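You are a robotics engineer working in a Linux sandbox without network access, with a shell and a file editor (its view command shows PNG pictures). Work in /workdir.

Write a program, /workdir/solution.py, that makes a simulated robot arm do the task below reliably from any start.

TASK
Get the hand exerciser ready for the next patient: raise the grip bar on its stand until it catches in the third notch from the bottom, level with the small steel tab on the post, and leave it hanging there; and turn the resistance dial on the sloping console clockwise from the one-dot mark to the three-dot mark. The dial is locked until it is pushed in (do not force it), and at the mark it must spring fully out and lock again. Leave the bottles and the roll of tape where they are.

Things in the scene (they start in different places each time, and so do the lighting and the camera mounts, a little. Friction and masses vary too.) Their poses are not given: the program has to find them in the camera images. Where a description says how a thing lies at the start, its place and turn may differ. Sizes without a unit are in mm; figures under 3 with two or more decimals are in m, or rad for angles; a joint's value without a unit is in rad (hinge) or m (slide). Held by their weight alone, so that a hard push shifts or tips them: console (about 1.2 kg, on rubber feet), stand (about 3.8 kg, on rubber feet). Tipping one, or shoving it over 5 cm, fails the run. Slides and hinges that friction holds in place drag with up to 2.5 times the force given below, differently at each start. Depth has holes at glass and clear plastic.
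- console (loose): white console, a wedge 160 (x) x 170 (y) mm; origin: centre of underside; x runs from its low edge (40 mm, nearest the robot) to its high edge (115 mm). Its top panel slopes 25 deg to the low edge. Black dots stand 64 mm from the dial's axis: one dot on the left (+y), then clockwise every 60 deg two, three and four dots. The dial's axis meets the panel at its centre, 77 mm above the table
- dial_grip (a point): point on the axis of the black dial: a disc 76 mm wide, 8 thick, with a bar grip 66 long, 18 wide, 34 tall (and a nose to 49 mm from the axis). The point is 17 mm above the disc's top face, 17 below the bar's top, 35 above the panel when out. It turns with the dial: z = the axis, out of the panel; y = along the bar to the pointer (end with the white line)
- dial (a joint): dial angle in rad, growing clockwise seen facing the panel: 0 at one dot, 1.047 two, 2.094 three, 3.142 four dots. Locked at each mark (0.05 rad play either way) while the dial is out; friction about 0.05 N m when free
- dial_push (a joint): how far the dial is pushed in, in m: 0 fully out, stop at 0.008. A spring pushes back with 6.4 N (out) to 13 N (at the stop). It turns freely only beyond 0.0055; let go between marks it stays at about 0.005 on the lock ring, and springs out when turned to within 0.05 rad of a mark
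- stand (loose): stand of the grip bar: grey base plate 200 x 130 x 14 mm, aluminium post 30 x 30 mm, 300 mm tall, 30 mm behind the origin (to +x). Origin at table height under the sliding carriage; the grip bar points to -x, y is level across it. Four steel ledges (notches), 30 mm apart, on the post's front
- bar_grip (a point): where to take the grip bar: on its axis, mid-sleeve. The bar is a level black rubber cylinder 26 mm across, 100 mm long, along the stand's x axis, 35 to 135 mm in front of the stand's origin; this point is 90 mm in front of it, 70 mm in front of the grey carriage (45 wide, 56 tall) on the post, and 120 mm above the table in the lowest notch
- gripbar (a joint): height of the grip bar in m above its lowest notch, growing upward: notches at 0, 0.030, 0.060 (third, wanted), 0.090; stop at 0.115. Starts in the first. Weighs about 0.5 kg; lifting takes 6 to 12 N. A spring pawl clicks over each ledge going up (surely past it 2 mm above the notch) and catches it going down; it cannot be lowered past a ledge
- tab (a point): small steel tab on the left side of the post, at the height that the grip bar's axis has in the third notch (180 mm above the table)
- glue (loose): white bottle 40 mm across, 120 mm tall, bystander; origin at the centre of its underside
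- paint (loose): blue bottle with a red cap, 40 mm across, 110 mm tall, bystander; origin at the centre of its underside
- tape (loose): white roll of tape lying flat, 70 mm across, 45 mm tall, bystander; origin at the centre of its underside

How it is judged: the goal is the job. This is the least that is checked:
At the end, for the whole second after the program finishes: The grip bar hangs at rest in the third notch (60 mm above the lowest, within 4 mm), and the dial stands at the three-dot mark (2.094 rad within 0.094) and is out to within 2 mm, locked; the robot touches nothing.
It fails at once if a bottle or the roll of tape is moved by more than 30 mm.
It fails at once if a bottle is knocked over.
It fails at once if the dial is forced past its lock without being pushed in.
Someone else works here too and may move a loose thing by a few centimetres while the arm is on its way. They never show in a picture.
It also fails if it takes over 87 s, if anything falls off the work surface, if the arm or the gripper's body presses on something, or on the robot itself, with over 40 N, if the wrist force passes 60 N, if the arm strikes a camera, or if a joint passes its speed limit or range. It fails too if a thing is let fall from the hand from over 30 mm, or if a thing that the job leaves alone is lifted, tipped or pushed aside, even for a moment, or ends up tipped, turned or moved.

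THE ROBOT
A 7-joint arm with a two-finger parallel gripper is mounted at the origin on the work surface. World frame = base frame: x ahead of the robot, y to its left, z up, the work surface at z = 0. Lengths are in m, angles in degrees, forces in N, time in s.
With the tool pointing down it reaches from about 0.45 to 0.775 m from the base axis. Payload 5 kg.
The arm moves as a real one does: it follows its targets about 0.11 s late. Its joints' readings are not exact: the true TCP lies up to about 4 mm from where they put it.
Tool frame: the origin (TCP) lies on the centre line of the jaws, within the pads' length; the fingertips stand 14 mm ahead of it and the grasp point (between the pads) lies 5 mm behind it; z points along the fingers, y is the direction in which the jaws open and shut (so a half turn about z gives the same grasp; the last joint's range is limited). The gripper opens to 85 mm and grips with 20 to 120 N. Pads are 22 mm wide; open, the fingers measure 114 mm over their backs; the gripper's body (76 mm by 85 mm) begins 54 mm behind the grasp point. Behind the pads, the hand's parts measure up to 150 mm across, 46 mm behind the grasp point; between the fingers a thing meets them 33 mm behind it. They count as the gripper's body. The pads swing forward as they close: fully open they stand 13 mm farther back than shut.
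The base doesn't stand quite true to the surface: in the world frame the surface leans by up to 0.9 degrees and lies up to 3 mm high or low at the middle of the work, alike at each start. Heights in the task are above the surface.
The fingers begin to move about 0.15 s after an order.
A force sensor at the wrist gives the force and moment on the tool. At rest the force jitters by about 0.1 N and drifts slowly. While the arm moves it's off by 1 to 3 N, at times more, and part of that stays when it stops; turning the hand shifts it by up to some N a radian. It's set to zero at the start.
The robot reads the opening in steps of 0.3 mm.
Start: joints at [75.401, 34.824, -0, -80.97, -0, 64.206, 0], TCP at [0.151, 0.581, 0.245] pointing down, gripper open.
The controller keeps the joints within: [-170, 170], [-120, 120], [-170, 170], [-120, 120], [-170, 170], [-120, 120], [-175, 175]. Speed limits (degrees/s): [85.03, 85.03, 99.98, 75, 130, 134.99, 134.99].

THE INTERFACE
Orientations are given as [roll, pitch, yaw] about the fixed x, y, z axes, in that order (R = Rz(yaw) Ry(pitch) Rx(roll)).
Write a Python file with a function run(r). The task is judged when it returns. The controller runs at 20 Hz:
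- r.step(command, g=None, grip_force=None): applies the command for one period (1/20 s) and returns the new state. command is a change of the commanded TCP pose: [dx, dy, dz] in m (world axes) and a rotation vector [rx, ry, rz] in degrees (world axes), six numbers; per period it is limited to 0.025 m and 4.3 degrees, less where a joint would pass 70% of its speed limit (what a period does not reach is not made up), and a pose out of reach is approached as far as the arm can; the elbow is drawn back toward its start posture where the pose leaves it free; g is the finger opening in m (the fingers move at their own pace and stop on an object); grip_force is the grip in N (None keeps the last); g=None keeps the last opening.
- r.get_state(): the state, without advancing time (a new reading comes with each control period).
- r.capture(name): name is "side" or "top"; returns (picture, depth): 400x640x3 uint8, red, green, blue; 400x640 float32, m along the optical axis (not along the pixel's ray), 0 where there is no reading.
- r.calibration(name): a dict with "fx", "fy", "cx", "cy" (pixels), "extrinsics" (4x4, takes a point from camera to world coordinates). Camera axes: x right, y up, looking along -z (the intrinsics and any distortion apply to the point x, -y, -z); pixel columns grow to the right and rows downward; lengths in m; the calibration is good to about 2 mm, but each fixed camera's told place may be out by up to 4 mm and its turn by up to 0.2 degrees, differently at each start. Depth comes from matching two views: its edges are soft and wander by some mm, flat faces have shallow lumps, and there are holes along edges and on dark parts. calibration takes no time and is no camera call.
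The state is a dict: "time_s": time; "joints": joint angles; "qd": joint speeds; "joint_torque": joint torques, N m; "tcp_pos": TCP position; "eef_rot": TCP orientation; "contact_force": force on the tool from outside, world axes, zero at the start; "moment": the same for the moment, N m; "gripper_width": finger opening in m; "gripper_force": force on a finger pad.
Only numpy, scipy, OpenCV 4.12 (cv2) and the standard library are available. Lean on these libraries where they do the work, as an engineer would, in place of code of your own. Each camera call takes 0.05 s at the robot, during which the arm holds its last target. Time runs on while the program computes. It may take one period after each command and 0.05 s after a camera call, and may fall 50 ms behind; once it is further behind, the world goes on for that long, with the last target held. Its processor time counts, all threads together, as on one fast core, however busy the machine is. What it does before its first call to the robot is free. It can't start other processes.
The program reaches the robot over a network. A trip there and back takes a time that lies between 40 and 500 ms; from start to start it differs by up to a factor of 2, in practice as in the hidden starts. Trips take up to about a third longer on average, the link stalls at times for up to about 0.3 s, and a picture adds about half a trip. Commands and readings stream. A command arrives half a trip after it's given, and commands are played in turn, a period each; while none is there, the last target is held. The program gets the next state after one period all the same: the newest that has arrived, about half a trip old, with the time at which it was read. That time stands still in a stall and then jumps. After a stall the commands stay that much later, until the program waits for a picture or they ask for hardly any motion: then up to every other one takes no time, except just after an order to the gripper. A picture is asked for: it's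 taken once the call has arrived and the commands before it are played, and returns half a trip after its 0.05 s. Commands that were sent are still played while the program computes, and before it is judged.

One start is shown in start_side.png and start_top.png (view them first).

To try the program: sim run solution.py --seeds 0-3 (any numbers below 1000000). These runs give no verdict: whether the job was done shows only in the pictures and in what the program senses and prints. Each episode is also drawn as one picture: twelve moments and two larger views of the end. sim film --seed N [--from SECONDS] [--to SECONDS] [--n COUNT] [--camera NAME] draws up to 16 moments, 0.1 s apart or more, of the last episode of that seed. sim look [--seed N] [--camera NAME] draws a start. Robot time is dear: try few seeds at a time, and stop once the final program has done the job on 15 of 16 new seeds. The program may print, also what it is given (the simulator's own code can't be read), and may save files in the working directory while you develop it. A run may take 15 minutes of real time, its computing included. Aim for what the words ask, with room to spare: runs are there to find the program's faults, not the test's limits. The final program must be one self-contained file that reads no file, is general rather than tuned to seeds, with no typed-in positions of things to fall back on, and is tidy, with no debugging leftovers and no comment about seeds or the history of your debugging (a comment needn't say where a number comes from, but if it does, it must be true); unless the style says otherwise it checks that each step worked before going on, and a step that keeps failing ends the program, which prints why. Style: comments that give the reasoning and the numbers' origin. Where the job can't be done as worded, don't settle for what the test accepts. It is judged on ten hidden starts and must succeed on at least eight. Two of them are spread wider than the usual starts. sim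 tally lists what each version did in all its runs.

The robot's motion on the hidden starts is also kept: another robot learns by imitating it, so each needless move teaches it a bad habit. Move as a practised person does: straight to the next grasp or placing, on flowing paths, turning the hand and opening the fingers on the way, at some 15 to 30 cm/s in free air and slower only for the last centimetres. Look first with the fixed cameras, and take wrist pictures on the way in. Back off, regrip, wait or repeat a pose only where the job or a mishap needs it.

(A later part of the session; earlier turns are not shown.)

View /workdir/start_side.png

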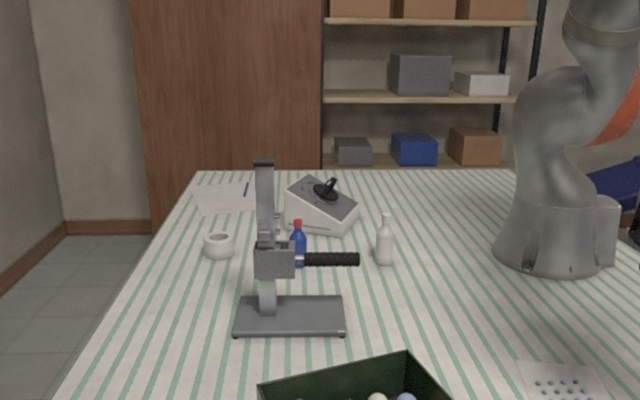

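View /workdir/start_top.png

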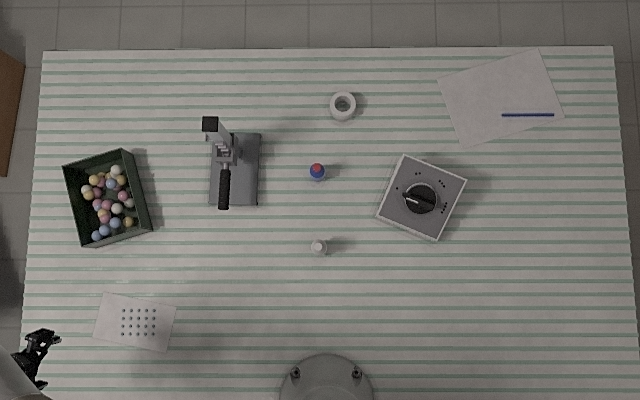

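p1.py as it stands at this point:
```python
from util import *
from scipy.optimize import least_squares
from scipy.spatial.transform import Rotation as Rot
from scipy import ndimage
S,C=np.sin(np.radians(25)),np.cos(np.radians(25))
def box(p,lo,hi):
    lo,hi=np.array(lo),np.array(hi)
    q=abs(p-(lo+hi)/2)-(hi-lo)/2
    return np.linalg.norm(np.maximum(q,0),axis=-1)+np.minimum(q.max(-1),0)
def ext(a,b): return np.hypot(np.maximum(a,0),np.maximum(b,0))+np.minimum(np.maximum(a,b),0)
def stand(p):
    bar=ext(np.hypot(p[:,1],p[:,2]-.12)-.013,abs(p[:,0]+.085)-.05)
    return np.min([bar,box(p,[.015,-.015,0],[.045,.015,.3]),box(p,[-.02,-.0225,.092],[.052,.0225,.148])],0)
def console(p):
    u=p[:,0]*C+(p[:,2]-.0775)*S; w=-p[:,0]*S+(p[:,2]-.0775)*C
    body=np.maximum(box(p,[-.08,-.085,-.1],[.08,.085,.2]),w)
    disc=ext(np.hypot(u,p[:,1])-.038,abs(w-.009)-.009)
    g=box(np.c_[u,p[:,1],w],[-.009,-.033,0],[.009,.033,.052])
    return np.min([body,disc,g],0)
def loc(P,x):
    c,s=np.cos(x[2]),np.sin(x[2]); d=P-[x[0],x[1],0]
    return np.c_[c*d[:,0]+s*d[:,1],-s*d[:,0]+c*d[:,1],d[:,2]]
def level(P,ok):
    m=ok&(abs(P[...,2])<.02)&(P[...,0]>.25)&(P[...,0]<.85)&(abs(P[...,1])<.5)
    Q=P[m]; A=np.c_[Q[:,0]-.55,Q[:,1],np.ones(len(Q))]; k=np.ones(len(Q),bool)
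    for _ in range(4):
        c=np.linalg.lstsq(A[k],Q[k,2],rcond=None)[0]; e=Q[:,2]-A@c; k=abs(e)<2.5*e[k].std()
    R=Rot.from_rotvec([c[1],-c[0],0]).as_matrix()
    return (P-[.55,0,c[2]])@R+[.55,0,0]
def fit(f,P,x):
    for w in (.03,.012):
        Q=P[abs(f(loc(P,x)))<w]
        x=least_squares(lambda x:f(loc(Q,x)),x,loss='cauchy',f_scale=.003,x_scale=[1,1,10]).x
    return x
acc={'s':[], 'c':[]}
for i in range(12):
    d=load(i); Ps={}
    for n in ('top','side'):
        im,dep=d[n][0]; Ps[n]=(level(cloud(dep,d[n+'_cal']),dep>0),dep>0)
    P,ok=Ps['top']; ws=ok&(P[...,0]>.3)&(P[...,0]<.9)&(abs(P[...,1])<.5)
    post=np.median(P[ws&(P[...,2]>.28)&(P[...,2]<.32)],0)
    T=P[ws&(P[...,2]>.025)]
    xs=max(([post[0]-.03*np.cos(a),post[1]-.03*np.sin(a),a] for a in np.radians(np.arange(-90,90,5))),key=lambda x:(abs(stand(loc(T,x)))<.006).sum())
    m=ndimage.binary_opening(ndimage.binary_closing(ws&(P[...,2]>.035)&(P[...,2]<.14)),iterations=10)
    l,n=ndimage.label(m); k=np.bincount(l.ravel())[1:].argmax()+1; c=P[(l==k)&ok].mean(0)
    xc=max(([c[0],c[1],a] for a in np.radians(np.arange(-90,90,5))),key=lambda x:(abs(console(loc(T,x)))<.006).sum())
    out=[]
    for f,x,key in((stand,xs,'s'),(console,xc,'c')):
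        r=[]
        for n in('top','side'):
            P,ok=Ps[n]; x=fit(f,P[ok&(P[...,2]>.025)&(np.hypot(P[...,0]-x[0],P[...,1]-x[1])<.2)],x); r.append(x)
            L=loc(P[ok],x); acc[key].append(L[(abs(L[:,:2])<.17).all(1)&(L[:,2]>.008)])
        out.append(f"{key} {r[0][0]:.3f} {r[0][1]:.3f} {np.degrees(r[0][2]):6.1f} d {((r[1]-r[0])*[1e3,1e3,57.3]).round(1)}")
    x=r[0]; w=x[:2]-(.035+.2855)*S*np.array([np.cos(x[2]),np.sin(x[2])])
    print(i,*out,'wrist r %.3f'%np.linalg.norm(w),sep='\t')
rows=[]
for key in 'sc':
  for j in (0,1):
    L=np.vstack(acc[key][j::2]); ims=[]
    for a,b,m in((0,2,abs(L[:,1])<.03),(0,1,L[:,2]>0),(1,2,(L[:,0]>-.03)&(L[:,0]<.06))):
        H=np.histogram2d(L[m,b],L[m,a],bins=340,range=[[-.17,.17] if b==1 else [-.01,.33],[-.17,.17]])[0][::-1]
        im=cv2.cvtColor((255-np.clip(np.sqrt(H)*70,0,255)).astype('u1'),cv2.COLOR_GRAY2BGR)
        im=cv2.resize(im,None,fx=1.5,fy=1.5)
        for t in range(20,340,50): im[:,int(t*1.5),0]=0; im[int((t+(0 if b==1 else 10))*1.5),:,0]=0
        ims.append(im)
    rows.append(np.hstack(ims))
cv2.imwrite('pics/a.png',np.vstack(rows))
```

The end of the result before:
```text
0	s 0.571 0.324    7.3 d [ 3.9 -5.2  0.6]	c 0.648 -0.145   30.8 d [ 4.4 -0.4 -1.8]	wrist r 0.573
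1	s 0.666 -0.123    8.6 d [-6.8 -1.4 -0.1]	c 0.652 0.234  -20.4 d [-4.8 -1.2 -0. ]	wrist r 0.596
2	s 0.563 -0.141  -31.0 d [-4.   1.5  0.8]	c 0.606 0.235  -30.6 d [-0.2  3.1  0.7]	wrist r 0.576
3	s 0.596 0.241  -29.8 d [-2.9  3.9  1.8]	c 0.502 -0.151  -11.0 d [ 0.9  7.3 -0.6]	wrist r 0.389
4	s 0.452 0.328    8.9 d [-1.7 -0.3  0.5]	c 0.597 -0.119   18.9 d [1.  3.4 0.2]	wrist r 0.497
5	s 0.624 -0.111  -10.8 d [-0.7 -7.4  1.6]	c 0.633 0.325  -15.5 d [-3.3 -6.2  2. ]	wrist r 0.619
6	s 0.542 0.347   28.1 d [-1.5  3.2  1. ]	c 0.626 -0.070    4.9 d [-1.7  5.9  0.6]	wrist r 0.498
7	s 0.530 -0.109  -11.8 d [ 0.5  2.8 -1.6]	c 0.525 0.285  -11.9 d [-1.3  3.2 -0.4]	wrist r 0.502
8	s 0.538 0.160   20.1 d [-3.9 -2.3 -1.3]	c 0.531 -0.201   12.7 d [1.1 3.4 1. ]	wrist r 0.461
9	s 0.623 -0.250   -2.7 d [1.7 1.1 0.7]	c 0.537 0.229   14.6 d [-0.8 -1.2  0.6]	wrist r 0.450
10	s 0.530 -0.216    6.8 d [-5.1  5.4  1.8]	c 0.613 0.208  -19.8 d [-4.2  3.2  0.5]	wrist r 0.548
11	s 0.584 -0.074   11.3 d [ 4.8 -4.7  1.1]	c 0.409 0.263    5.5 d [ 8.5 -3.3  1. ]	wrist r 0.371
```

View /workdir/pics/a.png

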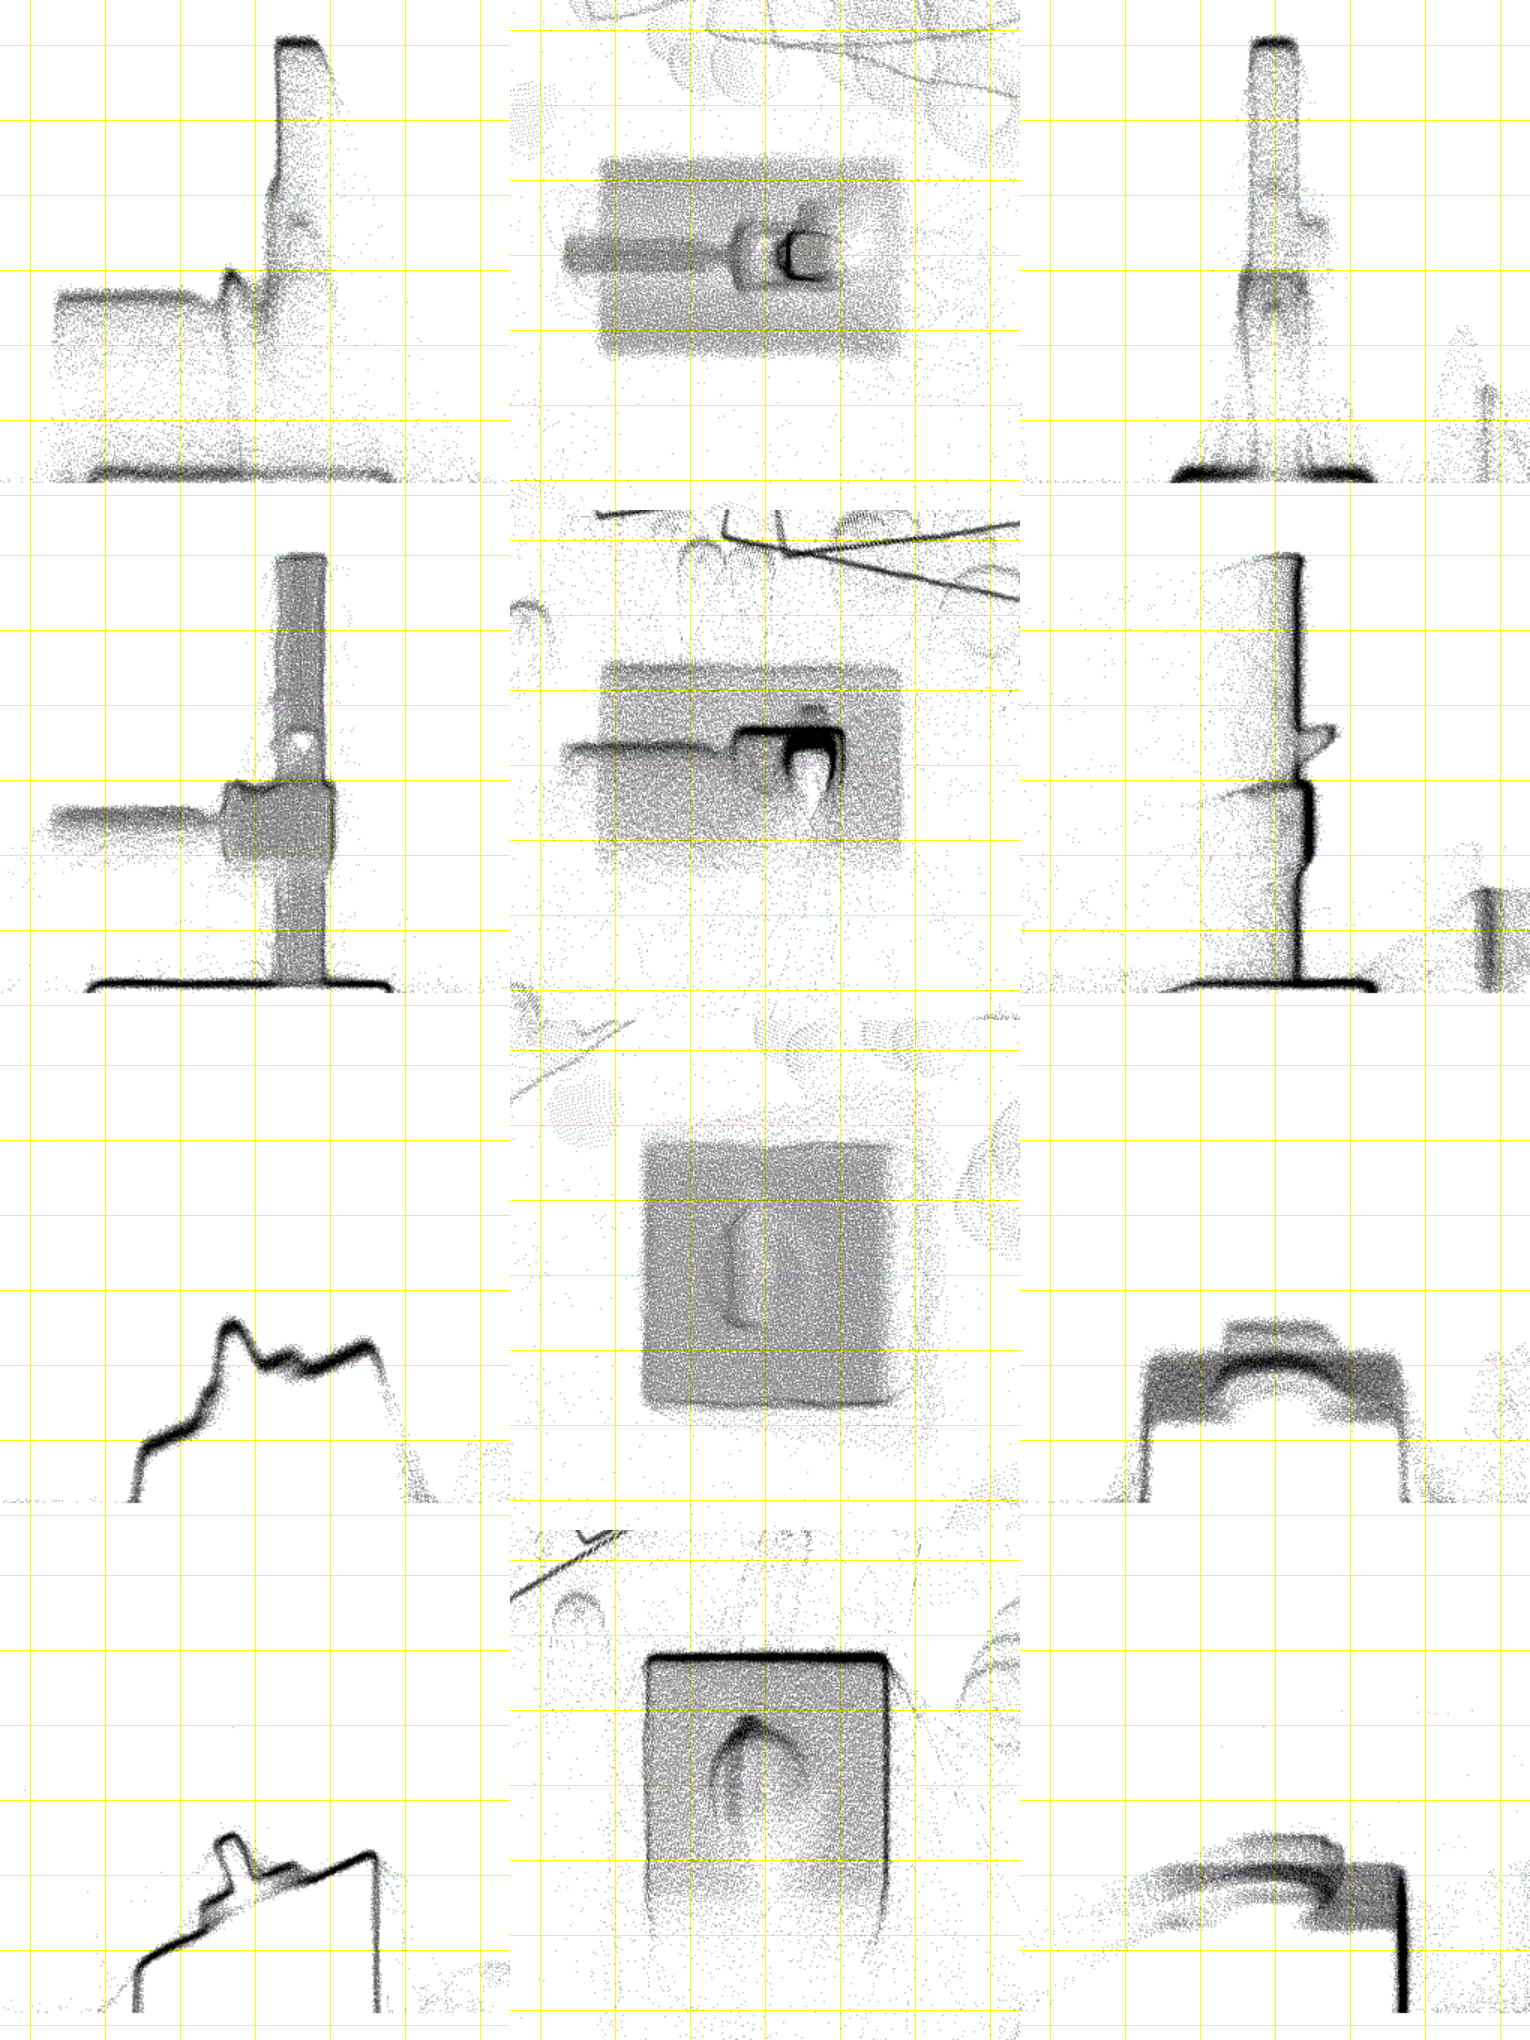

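```bash
cd /workdir; cat > p2.py <<'E'
src=open('p1.py').read().split("acc={")[0]; exec(src)
init={0:(.648,-.145,30.8),1:(.652,.234,-20.4),2:(.606,.235,-30.6),3:(.502,-.151,-11),4:(.597,-.119,18.9),5:(.633,.325,-15.5),6:(.626,-.07,4.9),7:(.525,.285,-11.9),8:(.531,-.201,12.7),9:(.537,.229,14.6),10:(.613,.208,-19.8),11:(.409,.263,5.5)}
tiles=[]
for i,x in init.items():
    d=load(i); x=np.array([x[0],x[1],np.radians(x[2])]); out=[]
    for k in (0,1):
      for n in('top','side'):
        im,dep=d[n][k]; P=level(cloud(dep,d[n+'_cal']),dep>0)[dep>0]
        out.append(fit(console,P[(P[:,2]>.025)&(np.hypot(P[:,0]-x[0],P[:,1]-x[1])<.2)],x))
    im,dep=d['top'][0]; c=d['top_cal']; P0=cloud(dep,c); P1=level(P0,dep>0)
    A=np.linalg.lstsq(np.c_[P1[::9,::9].reshape(-1,3),np.ones(P1[::9,::9].size//3)],P0[::9,::9].reshape(-1,3),rcond=None)[0]
    g=im.mean(2).astype('f4'); Ei=np.linalg.inv(c['extrinsics'])
    def samp(x,u,v):
        lx=u*C; z=.0775+u*S; W=np.stack([x[0]+np.cos(x[2])*lx-np.sin(x[2])*v,x[1]+np.sin(x[2])*lx+np.cos(x[2])*v,z,1+0*z],-1)@A
        q=W@Ei[:3,:3].T+Ei[:3,3]
        return cv2.remap(g,(c['cx']+c['fx']*q[...,0]/-q[...,2]).astype('f4'),(c['cy']+c['fy']*q[...,1]/q[...,2]).astype('f4'),cv2.INTER_CUBIC)
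    from scipy.optimize import minimize
    t=np.linspace(-.07,.07,50)[None]
    def sc(p):
        xx=x+p[:3]*[.001,.001,.01]; a,b=.084+p[3]*.001,.081+p[4]*.001; s=0
        for sg in(1,-1):
            s+=(samp(xx,0*t+sg*(a+.002),t)-samp(xx,0*t+sg*(a-.002),t)).mean()+(samp(xx,t,0*t+sg*(b+.002))-samp(xx,t,0*t+sg*(b-.002))).mean()
        return -s
    p=minimize(sc,np.zeros(5),method='Nelder-Mead',options=dict(initial_simplex=np.vstack([np.zeros(5),np.eye(5)*1.5]))).x
    xx=x+p[:3]*[.001,.001,.01]
    print(i,p[3:].round(1),round(sc(p)),*[((o-xx)*[1e3,1e3,57.3]).round(1) for o in out])
    u,v=np.meshgrid(np.linspace(.1,-.1,400),np.linspace(.1,-.1,400),indexing='ij'); T=samp(xx,u,v); T[200,::4]=255;T[::4,200]=255; tiles.append(T)
cv2.imwrite('pics/a.png',np.vstack([np.hstack(tiles[i:i+4]) for i in(0,4,8)]))
E
python3 p2.py
cat > probe.py <<'E'
import numpy as np,pickle
from scipy.spatial.transform import Rotation as Rot
def run(r):
    log=[]; 
    def mv(d,T,g=None):
        n=int(T*20); s=np.linspace(0,1,n+1); s=s*s*(3-2*s)
        for k in np.diff(s): log.append((np.array(d)*k,g,r.step(np.array(d)*k,g)))
    mv([0]*6,.5)
    mv([0,0,0,0,0,90],1.6,.05); mv([0]*6,.6)
    mv([0,0,0,0,0,-180],3.2,.02); mv([0]*6,.6)
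    mv([0,0,0,0,0,90],1.6,.085); mv([0]*6,.4)
    mv([0,0,0,24,-6,0],1); mv([0]*6,.6)
    mv([-.03,-.115,-.1,0,0,0],1.5); mv([0]*6,.6)
    mv([0,0,0,0,0,60],1.5); mv([0]*6,.6)
    pickle.dump(log,open('data/probe.pkl','wb'))
E
sim run probe.py --seeds 0; python3 -c "
import pickle,numpy as np
np.set_printoptions(precision=2,suppress=True,linewidth=200)
L=pickle.load(open('data/probe.pkl','rb')); c=np.cumsum([l[0] for l in L],0)
for i,(d,g,s) in enumerate(L):
  if i%4==0 or 9<i<22: print(i,'%.2f'%s['time_s'],c[i]*[1e3,1e3,1e3,1,1,1],((s['tcp_pos']-L[0][2]['tcp_pos'])*1e3).round(1),s['eef_rot'].round(1),s['joints'].round(0),s['contact_force'],s['moment'],'%.1f'%(s['gripper_width']*1e3))
"
```

View /workdir/pics/a.png

```text
0 [ 0.2 -0.7] -256 [-1.6 -1.2  1.5] [ 2.8 -1.6 -0.4] [-0.6 -1.   0.5] [ 2.8 -1.4 -0.8]
1 [ 0.3 -0.6] -254 [-1.4  0.8  0.3] [-6.3 -0.4  0.3] [-0.7  1.1 -0.1] [-7.2 -0.5  0.4]
2 [-0.  -0.7] -342 [-1.9  0.6 -0.7] [-2.1  3.7 -0. ] [-2.3  1.1 -0.9] [-2.9  3.9 -0.3]
3 [-0.1 -1. ] -278 [-0.9 -0.6  0.3] [ 0.1  6.8 -0.3] [-2.6 -1.   1. ] [-0.6  6.5 -1. ]
4 [-0.1 -1. ] -300 [-1.3 -1.8  0.3] [-0.3  1.6  0.5] [-1.3 -1.6 -0.7] [-0.8  1.8  0.4]
5 [-0.2 -0.9] -332 [-0.4  0.3 -1.7] [-3.7 -5.9  0.4] [-0.8  0.7 -1. ] [-4.3 -5.7  0.2]
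6 [-0.3 -1. ] -312 [-2.3 -1.4  0.2] [-4.   4.6  0.9] [-2.5 -0.4  0. ] [-4.9  5.7 -0.1]
7 [ 0.2 -0.6] -225 [-1.6  0.9  0. ] [-2.9  4.1 -0.4] [-1.5  0.1 -0.4] [-2.6  4.2 -0.5]
8 [ 0.2 -0.7] -263 [-2.8 -1.9  0.1] [-1.8  1.5  1.1] [-2.5 -1.9  0.7] [-1.1  1.4  1.4]
9 [ 0.1 -0.8] -285 [-1.4  0.7  0.2] [-2.1 -0.5  0.8] [-1.9 -0.7 -0.9] [-2.  -0.4  0.5]
10 [ 0.1 -0.7] -248 [ 0.2  2.6 -0.4] [-4.   5.9  0.1] [-0.8  1.5 -0.1] [-3.5  5.7  0.4]
11 [-0.3 -0.9] -335 [-1.3  0.8 -1.1] [ 7.2 -2.5 -0.1] [-0.7  1.7 -1.6] [ 7.3 -2.8  0.1]
seed 0: ran (15.66 s)
  peaks (forces smoothed over 0.04 s; joint_speed as a share of its limit): {'wrist_N': 1.92, 'joint_speed': 0.66}
seed 0 drawn, picture: /workdir/pics/film_13_0.png
1 run
0 0.03 [0. 0. 0. 0. 0. 0.] [0. 0. 0.] [-180.    -0.    75.4] [ 75.  35.   0. -81.   0.  64.   0.] [ 0.03 -0.02  0.05] [-0. -0.  0.] 85.5
4 0.22 [0. 0. 0. 0. 0. 0.] [ 0. -0.  0.] [180.    0.   75.4] [ 75.  35.  -0. -81.  -0.  64.   0.] [-0.02  0.04 -0.  ] [-0. -0.  0.] 85.5
8 0.42 [0. 0. 0. 0. 0. 0.] [ 0. -0. -0.] [180.   -0.   75.4] [ 75.  35.  -0. -81.  -0.  64.  -0.] [-0.03  0.01  0.01] [ 0.   -0.    0.01] 85.5
10 0.53 [0.   0.   0.   0.   0.   0.26] [-0.  0. -0.] [-180.    -0.    75.4] [ 75.  35.   0. -81.   0.  64.  -0.] [-0.02  0.01 -0.06] [0. 0. 0.] 85.5
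11 0.57 [0.   0.   0.   0.   0.   1.01] [ 0. -0.  0.] [180.   -0.   75.4] [ 75.  35.  -0. -81.   0.  64.  -0.] [-0.03 -0.11 -0.04] [ 0.    0.01 -0.  ] 85.5
12 0.62 [0.   0.   0.   0.   0.   2.22] [-0.  0.  0.] [-180.     0.    75.4] [ 75.  35.   0. -81.  -0.  64.  -0.] [-0.13  0.04 -0.04] [ 0.01  0.01 -0.  ] 85.5
13 0.67 [0.   0.   0.   0.   0.   3.87] [ 0.  0. -0.] [-180.     0.    75.6] [ 75.  35.   0. -81.  -0.  64.  -0.] [-0.04  0.15  0.18] [-0.  0. -0.] 85.5
14 0.72 [0.   0.   0.   0.   0.   5.91] [0. 0. 0.] [180.  -0.  76.] [ 75.  35.   0. -81.  -0.  64.  -1.] [-0.27 -0.03 -0.04] [ 0.01  0.01 -0.  ] 85.0
15 0.77 [0.   0.   0.   0.   0.   8.31] [0. 0. 0.] [180.   -0.   76.9] [ 75.  35.   0. -81.  -0.  64.  -1.] [-0.69 -0.13  0.42] [ 0.  0. -0.] 78.6
16 0.82 [ 0.    0.    0.    0.    0.   11.04] [-0. -0.  0.] [-180.     0.    78.5] [ 75.  35.   1. -81.  -0.  64.  -3.] [-0.57 -0.07  0.15] [ 0.    0.01 -0.  ] 70.9
17 0.88 [ 0.    0.    0.    0.    0.   14.06] [-0.  0.  0.] [-180.     0.    80.3] [ 75.  35.   1. -81.  -1.  64.  -4.] [-0.29 -0.07 -0.3 ] [ 0.    0.01 -0.  ] 64.0
18 0.93 [ 0.    0.    0.    0.    0.   17.35] [-0.  0.  0.] [180.   -0.   82.4] [ 74.  35.   1. -81.  -1.  64.  -6.] [-0.42 -0.16 -0.57] [0.   0.01 0.  ] 56.5
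19 0.97 [ 0.    0.    0.    0.    0.   20.87] [ 0. -0. -0.] [180.    0.   84.9] [ 74.  35.   2. -81.  -1.  64.  -9.] [-1.09 -0.13 -0.44] [ 0.01  0.02 -0.  ] 50.5
20 1.02 [ 0.    0.    0.    0.    0.   24.59] [-0. -0. -0.] [-180.     0.    87.8] [ 74.  35.   3. -81.  -2.  64. -11.] [ 0.38  0.55 -0.04] [ 0.    0.02 -0.  ] 49.9
21 1.07 [ 0.    0.    0.    0.    0.   28.48] [-0. -0. -0.] [180.    0.   90.9] [ 73.  35.   3. -81.  -2.  64. -14.] [-0.78  0.7   0.16] [0.   0.03 0.  ] 49.9
24 1.22 [ 0.    0.    0.    0.    0.   40.79] [ 0. -0. -0.] [180.    0.  100.9] [ 72.  35.   5. -81.  -3.  64. -23.] [-0.5   0.26 -0.53] [-0.    0.04  0.  ] 49.9
28 1.43 [ 0.    0.    0.    0.    0.   57.51] [-0.1 -0.  -0.1] [-180.     0.   117.8] [ 70.  35.   8. -81.  -5.  64. -39.] [-1.77 -0.52 -0.99] [-0.01  0.06 -0.  ] 49.9
32 1.62 [ 0.    0.    0.    0.    0.   72.65] [ 0. -0. -0.] [-180.     0.   134.4] [ 68.  35.  11. -81.  -7.  64. -54.] [-2.28 -0.22  0.75] [-0.02  0.08  0.  ] 49.9
36 1.82 [ 0.    0.    0.    0.    0.   84.09] [ 0. -0. -0.] [-180.     0.   149.2] [ 67.  35.  14. -81.  -9.  65. -68.] [-2.78 -1.22  0.14] [-0.05  0.09 -0.01] 49.9
40 2.02 [ 0.    0.    0.    0.    0.   89.74] [0. 0. 0.] [180.    0.  160.1] [ 66.  36.  15. -81.  -9.  65. -78.] [-2.7  -1.63 -0.28] [-0.06  0.1  -0.01] 49.9
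44 2.23 [ 0.  0.  0.  0.  0. 90.] [-0.  0.  0.] [180.  -0. 165.] [ 66.  36.  15. -81.  -9.  65. -83.] [-3.31 -1.97  0.09] [-0.07  0.1  -0.01] 49.9
48 2.42 [ 0.  0.  0.  0.  0. 90.] [ 0. -0.  0.] [-180.     0.   165.4] [ 66.  35.  14. -81.  -9.  65. -84.] [-3.2  -1.93 -0.11] [-0.07  0.1  -0.01] 49.9
52 2.62 [ 0.  0.  0.  0.  0. 90.] [-0.  0.  0.] [180.   -0.  165.4] [ 67.  35.  13. -81.  -8.  65. -84.] [-3.1  -2.08 -0.11] [-0.07  0.11 -0.02] 49.9
56 2.83 [ 0.    0.    0.    0.    0.   88.85] [-0. -0. -0.] [-180.    -0.   165.4] [ 68.  35.  12. -81.  -8.  65. -85.] [-3.15 -1.93 -0.09] [-0.07  0.1  -0.01] 49.9
60 3.02 [ 0.    0.    0.    0.    0.   84.01] [ 0. -0. -0.] [-180.     0.   163.8] [ 68.  35.  11. -81.  -7.  64. -84.] [-3.09 -2.25  0.34] [-0.06  0.1  -0.01] 34.2
64 3.22 [ 0.    0.    0.    0.    0.   75.88] [-0.  0.  0.] [180.   -0.  158.9] [ 70.  35.   9. -81.  -6.  64. -80.] [-3.15 -2.29  0.32] [-0.06  0.1  -0.02] 20.1
68 3.42 [ 0.    0.    0.    0.    0.   64.97] [ 0. -0. -0.] [-180.     0.   150.2] [ 71.  35.   6. -81.  -4.  64. -72.] [-3.22 -1.41  0.35] [-0.05  0.1  -0.01] 20.1
72 3.62 [ 0.    0.    0.    0.    0.   51.83] [-0. -0. -0.] [-180.    -0.   139.1] [ 73.  35.   4. -81.  -2.  64. -62.] [-2.98 -1.23 -0.92] [-0.03  0.09 -0.  ] 20.1
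76 3.83 [ 0.    0.    0.    0.    0.   36.97] [0. 0. 0.] [180.    0.  125.8] [ 75.  35.   1. -81.  -0.  64. -50.] [-1.37 -0.75  0.14] [-0.01  0.07  0.  ] 20.1
80 4.03 [ 0.    0.    0.    0.    0.   20.92] [ 0. -0. -0.] [-180.     0.   110.8] [ 77.  35.  -3. -81.   2.  64. -37.] [-1.99  0.5   0.14] [-0.    0.05 -0.  ] 20.1
84 4.22 [0.   0.   0.   0.   0.   4.22] [-0. -0. -0.] [-180.     0.    94.7] [ 79.  35.  -6. -81.   4.  64. -22.] [-0.72 -0.73  0.31] [-0.    0.03  0.  ] 20.1
88 4.42 [  0.     0.     0.     0.     0.   -12.62] [-0.  -0.  -0.1] [-180.    0.   78.] [ 81.  35.  -9. -81.   6.  64.  -7.] [-0.87  0.   -0.23] [0.01 0.   0.  ] 20.1
92 4.62 [  0.     0.     0.     0.     0.   -29.06] [-0. -0. -0.] [180.    0.   61.2] [ 83.  35. -12. -81.   8.  65.   9.] [ 1.18 -0.61 -0.03] [-0.   -0.01 -0.  ] 20.1
96 4.83 [  0.     0.     0.     0.     0.   -44.58] [ 0.  0. -0.] [180.   -0.   44.8] [ 85.  36. -14. -81.   9.  65.  24.] [ 1.39 -0.58 -0.61] [-0.02 -0.04 -0.01] 20.1
100 5.03 [  0.     0.     0.     0.     0.   -58.65] [-0.  0. -0.] [-180.     0.    29.5] [ 86.  36. -17. -81.  11.  65.  39.] [ 2.01 -1.21 -0.35] [-0.04 -0.06 -0.02] 20.1
104 5.22 [  0.     0.     0.     0.     0.   -70.74] [ 0. -0. -0.] [180.   -0.   15.6] [ 87.  36. -18. -81.  12.  65.  52.] [ 2.65 -2.43  0.05] [-0.05 -0.07 -0.02] 20.1
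108 5.42 [  0.     0.     0.     0.     0.   -80.32] [-0. -0. -0.] [180.    0.    3.7] [ 88.  36. -20. -81.  13.  65.  63.] [ 1.8  -1.98 -0.29] [-0.08 -0.07 -0.02] 20.1
112 5.62 [  0.     0.     0.     0.     0.   -86.88] [-0.  0.  0.] [-180.     0.    -5.6] [ 88.  36. -20. -81.  13.  65.  72.] [ 1.72 -2.4   0.07] [-0.09 -0.07 -0.03] 20.1
116 5.83 [  0.     0.     0.     0.     0.   -89.87] [-0.1  0.  -0. ] [180.    0.  -11.8] [ 88.  36. -20. -81.  13.  65.  78.] [ 2.21 -3.17  0.09] [-0.1  -0.07 -0.03] 20.1
120 6.03 [  0.   0.   0.   0.   0. -90.] [-0. -0. -0.] [180.   -0.  -14.4] [ 88.  36. -19. -81.  12.  65.  81.] [ 2.11 -2.86  0.15] [-0.1  -0.07 -0.03] 20.1
124 6.22 [  0.   0.   0.   0.   0. -90.] [-0.  0. -0.] [180.    0.  -14.6] [ 87.  36. -18. -81.  11.  65.  82.] [ 2.01 -2.97 -0.14] [-0.1  -0.07 -0.03] 20.1
128 6.42 [  0.   0.   0.   0.   0. -90.] [-0.  0.  0.] [-180.     0.   -14.6] [ 86.  36. -17. -81.  11.  65.  83.] [ 2.02 -2.93 -0.2 ] [-0.11 -0.06 -0.03] 20.1
132 6.62 [  0.     0.     0.     0.     0.   -87.78] [ 0. -0.  0.] [-180.     0.   -14.6] [ 85.  36. -15. -81.  10.  65.  83.] [ 1.96 -2.92  0.  ] [-0.1  -0.07 -0.03] 20.1
136 6.83 [  0.     0.     0.     0.     0.   -78.96] [-0.  -0.  -0.1] [180.   -0.  -11.5] [ 84.  35. -14. -81.   9.  65.  81.] [ 2.46 -3.02  0.14] [-0.1  -0.06 -0.04] 35.9
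140 7.03 [  0.     0.     0.     0.     0.   -65.41] [-0. -0. -0.] [180.    0.   -2.2] [ 82.  35. -11. -81.   7.  64.  73.] [ 2.16 -2.78  0.1 ] [-0.09 -0.07 -0.03] 65.4
144 7.22 [  0.     0.     0.     0.     0.   -49.21] [-0. -0. -0.] [180.    0.   10.9] [ 80.  35.  -7. -81.   5.  64.  61.] [ 1.74 -1.3  -0.17] [-0.06 -0.07 -0.02] 85.0
148 7.42 [  0.     0.     0.     0.     0.   -32.49] [-0. -0. -0.] [180.    0.   27.8] [ 77.  35.  -3. -81.   2.  64.  46.] [ 1.07 -0.68  0.3 ] [-0.04 -0.06 -0.01] 85.0
152 7.62 [  0.     0.     0.     0.     0.   -17.35] [0. 0. 0.] [180.   -0.   44.4] [ 75.  35.   1. -81.  -0.  64.  31.] [ 0.85 -0.48 -0.68] [-0.02 -0.04 -0.01] 85.0
156 7.83 [ 0.    0.    0.    0.    0.   -5.91] [-0.1 -0.  -0. ] [-180.     0.    59.2] [ 73.  35.   4. -81.  -2.  64.  18.] [ 0.93  0.29 -0.33] [-0.01 -0.02  0.01] 85.0
160 8.03 [ 0.    0.    0.    0.    0.   -0.26] [0. 0. 0.] [180.   -0.   70.1] [ 72.  35.   6. -81.  -4.  64.   8.] [ 0.17  0.07 -0.5 ] [ 0.   -0.01  0.01] 85.0
164 8.22 [0. 0. 0. 0. 0. 0.] [-0. -0. -0.] [180.   0.  75.] [ 71.  35.   6. -81.  -4.  64.   3.] [-0.13  0.1   0.25] [-0.  0.  0.] 85.0
168 8.43 [0. 0. 0. 0. 0. 0.] [ 0. -0. -0.] [180.    0.   75.4] [ 71.  35.   6. -81.  -4.  64.   3.] [-0.07 -0.03  0.06] [0.   0.01 0.  ] 85.0
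172 8.62 [ 0.    0.    0.    1.46 -0.36  0.  ] [-0.  0. -0.] [-180.    -0.    75.4] [ 72.  35.   6. -81.  -4.  64.   2.] [-0.01  0.01 -0.03] [0. 0. 0.] 85.0
176 8.82 [ 0.    0.    0.    6.76 -1.69  0.  ] [-0.   0.1 -0.1] [-180.    -2.1   75.4] [ 72.  34.   5. -83.  -3.  61.   2.] [ 0.07  0.72 -0.43] [-0.01  0.   -0.01] 85.0
180 9.02 [ 0.    0.    0.   13.79 -3.45  0.  ] [ 0.1  0.1 -0.1] [-179.9   -7.4   75.4] [ 72.  31.   5. -88.  -3.  54.   2.] [-0.1   0.15  0.9 ] [-0.13  0.04  0.  ] 85.0
184 9.22 [ 0.    0.    0.   20.25 -5.06  0.  ] [-0.   0.1 -0.1] [-179.8  -14.9   75.4] [ 72.  27.   5. -96.  -3.  43.   2.] [-0.31 -0.21  0.22] [-0.27  0.07  0.01] 85.0
188 9.43 [ 0.    0.    0.   23.83 -5.96  0.  ] [-0.   0.  -0.1] [-179.8  -21.3   75.4] [  72.   24.    4. -102.   -3.   33.    2.] [-0.07 -0.3   1.43] [-0.4   0.11  0.01] 85.0
192 9.62 [ 0.  0.  0. 24. -6.  0.] [-0.  -0.1 -0.1] [-179.7  -24.5   75.3] [  72.   23.    4. -104.   -3.   28.    2.] [ 0.16 -0.58  1.07] [-0.44  0.12  0.  ] 85.0
196 9.82 [ 0.  0.  0. 24. -6.  0.] [-0. -0. -0.] [-179.7  -24.7   75.3] [  72.   23.    4. -105.   -3.   28.    2.] [-0.04 -0.17  1.08] [-0.44  0.12  0.  ] 85.0
200 10.02 [ 0.  0.  0. 24. -6.  0.] [0. 0. 0.] [-179.7  -24.7   75.3] [  72.   23.    4. -105.   -2.   28.    2.] [-0.18 -0.18  1.15] [-0.43  0.12  0.01] 85.0
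204 10.22 [-0.84 -3.22 -2.8  24.   -6.    0.  ] [-0.  0. -0.] [-179.7  -24.7   75.3] [  73.   23.    3. -105.   -2.   28.    2.] [-0.2   0.13  1.36] [-0.42  0.11  0.01] 85.0
208 10.43 [ -4.14 -15.86 -13.79  24.    -6.     0.  ] [-1.2 -4.4 -3.8] [-179.7  -24.7   75.4] [  73.   23.    3. -106.   -2.   27.    2.] [0.27 0.51 1.68] [-0.39  0.1   0.  ] 85.0
212 10.62 [ -9.14 -35.05 -30.47  24.    -6.     0.  ] [ -4.6 -17.6 -15.4] [-179.7  -24.7   75.3] [  73.   22.    3. -108.   -2.   25.    2.] [ 0.67 -0.23  1.54] [-0.4   0.11  0.  ] 85.0
216 10.82 [-15.  -57.5 -50.   24.   -6.    0. ] [ -9.5 -36.3 -31.6] [-179.7  -24.7   75.3] [  73.   22.    3. -112.   -2.   21.    2.] [-0.36 -0.95  1.28] [-0.42  0.11  0.  ] 85.0
220 11.03 [-20.86 -79.95 -69.53  24.    -6.     0.  ] [-15.6 -59.6 -52. ] [-179.7  -24.7   75.3] [  73.   21.    3. -117.   -2.   17.    2.] [ 0.25 -0.83  1.7 ] [-0.43  0.12  0.  ] 85.0
224 11.22 [-25.86 -99.14 -86.21  24.    -6.     0.  ] [-19.6 -75.2 -70. ] [-179.7  -24.4   75.3] [  73.   22.    2. -120.   -2.   14.    2.] [-0.22 -0.43  0.86] [-0.46  0.12  0.  ] 85.0
228 11.42 [ -29.16 -111.78  -97.2    24.     -6.      0.  ] [-20.  -77.  -82.7] [-179.7  -23.7   75.3] [  73.   24.    2. -120.   -2.   13.    2.] [-0.11 -0.76  0.14] [-0.42  0.11  0.  ] 85.0
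232 11.62 [ -30. -115. -100.   24.   -6.    0.] [-20.3 -78.1 -91.8] [-179.7  -23.2   75.4] [  73.   25.    2. -120.   -2.   12.    2.] [-0.23 -0.25  1.06] [-0.41  0.12  0.  ] 85.0
236 11.82 [ -30. -115. -100.   24.   -6.    0.] [-20.4 -78.4 -93.9] [-179.7  -23.1   75.4] [  73.   25.    2. -120.   -2.   12.    2.] [ 0.02 -0.07  1.15] [-0.4   0.11  0.  ] 85.0
240 12.03 [ -30. -115. -100.   24.   -6.    0.] [-20.3 -78.4 -93.9] [-179.7  -23.1   75.3] [  73.   25.    2. -120.   -2.   12.    2.] [-0.02 -0.12  1.01] [-0.41  0.11  0.01] 85.0
244 12.22 [ -30.  -115.  -100.    24.    -6.     0.2] [-20.3 -78.4 -93.9] [-179.7  -23.1   75.3] [  73.   25.    2. -120.   -2.   12.    2.] [-0.08  0.06  1.09] [-0.4  0.1  0. ] 85.0
248 12.43 [ -30.   -115.   -100.     24.     -6.      4.44] [-20.4 -78.4 -93.9] [-179.7  -23.1   75.9] [  73.   25.    3. -120.   -2.   12.    1.] [-0.51  0.31  0.95] [-0.4   0.11  0.01] 85.0
252 12.62 [ -30.   -115.   -100.     24.     -6.     12.96] [-20.5 -78.4 -94.1] [-179.7  -23.    80.7] [  67.   25.    8. -120.   -2.   12.   -5.] [-0.64  0.06  1.23] [-0.41  0.09  0.02] 85.0
256 12.82 [ -30.   -115.   -100.     24.     -6.     24.04] [-20.5 -78.5 -94.3] [-179.7  -23.    89.4] [  56.   26.   18. -119.   -2.   14.  -16.] [-0.93 -0.15  1.03] [-0.42  0.04  0.01] 85.0
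260 13.03 [ -30.   -115.   -100.     24.     -6.     35.96] [-20.5 -78.5 -94.3] [-179.7  -23.   100.6] [  45.   29.   28. -118.   -3.   17.  -30.] [-0.83 -1.07  1.03] [-0.42 -0.03  0.02] 85.0
264 13.22 [ -30.   -115.   -100.     24.     -6.     47.04] [-20.4 -78.5 -94.2] [-179.7  -23.   112.4] [  37.   32.   36. -115.   -5.   21.  -42.] [-1.72 -0.59  1.09] [-0.4  -0.11  0.03] 85.0
268 13.43 [ -30.   -115.   -100.     24.     -6.     55.56] [-20.3 -78.4 -94.1] [-179.7  -23.   123.2] [  33.   36.   40. -112.   -6.   27.  -53.] [-1.65  0.04  1.66] [-0.37 -0.17  0.03] 85.0
272 13.62 [ -30.  -115.  -100.    24.    -6.    59.8] [-20.3 -78.4 -94. ] [-179.7  -23.1  131.3] [  30.   38.   43. -110.   -7.   31.  -61.] [-2.51 -0.63  0.66] [-0.34 -0.22  0.03] 85.0
276 13.82 [ -30. -115. -100.   24.   -6.   60.] [-20.4 -78.3 -93.9] [-179.7  -23.1  135. ] [  30.   39.   44. -109.   -7.   33.  -64.] [-2.51 -0.74  1.05] [-0.32 -0.22  0.03] 85.0
280 14.03 [ -30. -115. -100.   24.   -6.   60.] [-20.3 -78.4 -93.9] [-179.7  -23.1  135.3] [  30.   39.   43. -109.   -7.   33.  -65.] [-2.5  -0.87  1.14] [-0.32 -0.22  0.04] 85.0
284 14.22 [ -30. -115. -100.   24.   -6.   60.] [-20.4 -78.4 -93.9] [-179.7  -23.1  135.4] [  31.   38.   42. -109.   -6.   33.  -66.] [-2.42 -0.71  1.09] [-0.32 -0.22  0.02] 85.0
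[ WARN:0@9.071] global loadsave.cpp:1063 imwrite_ Unsupported depth image for selected encoder is fallbacked to CV_8U.
```

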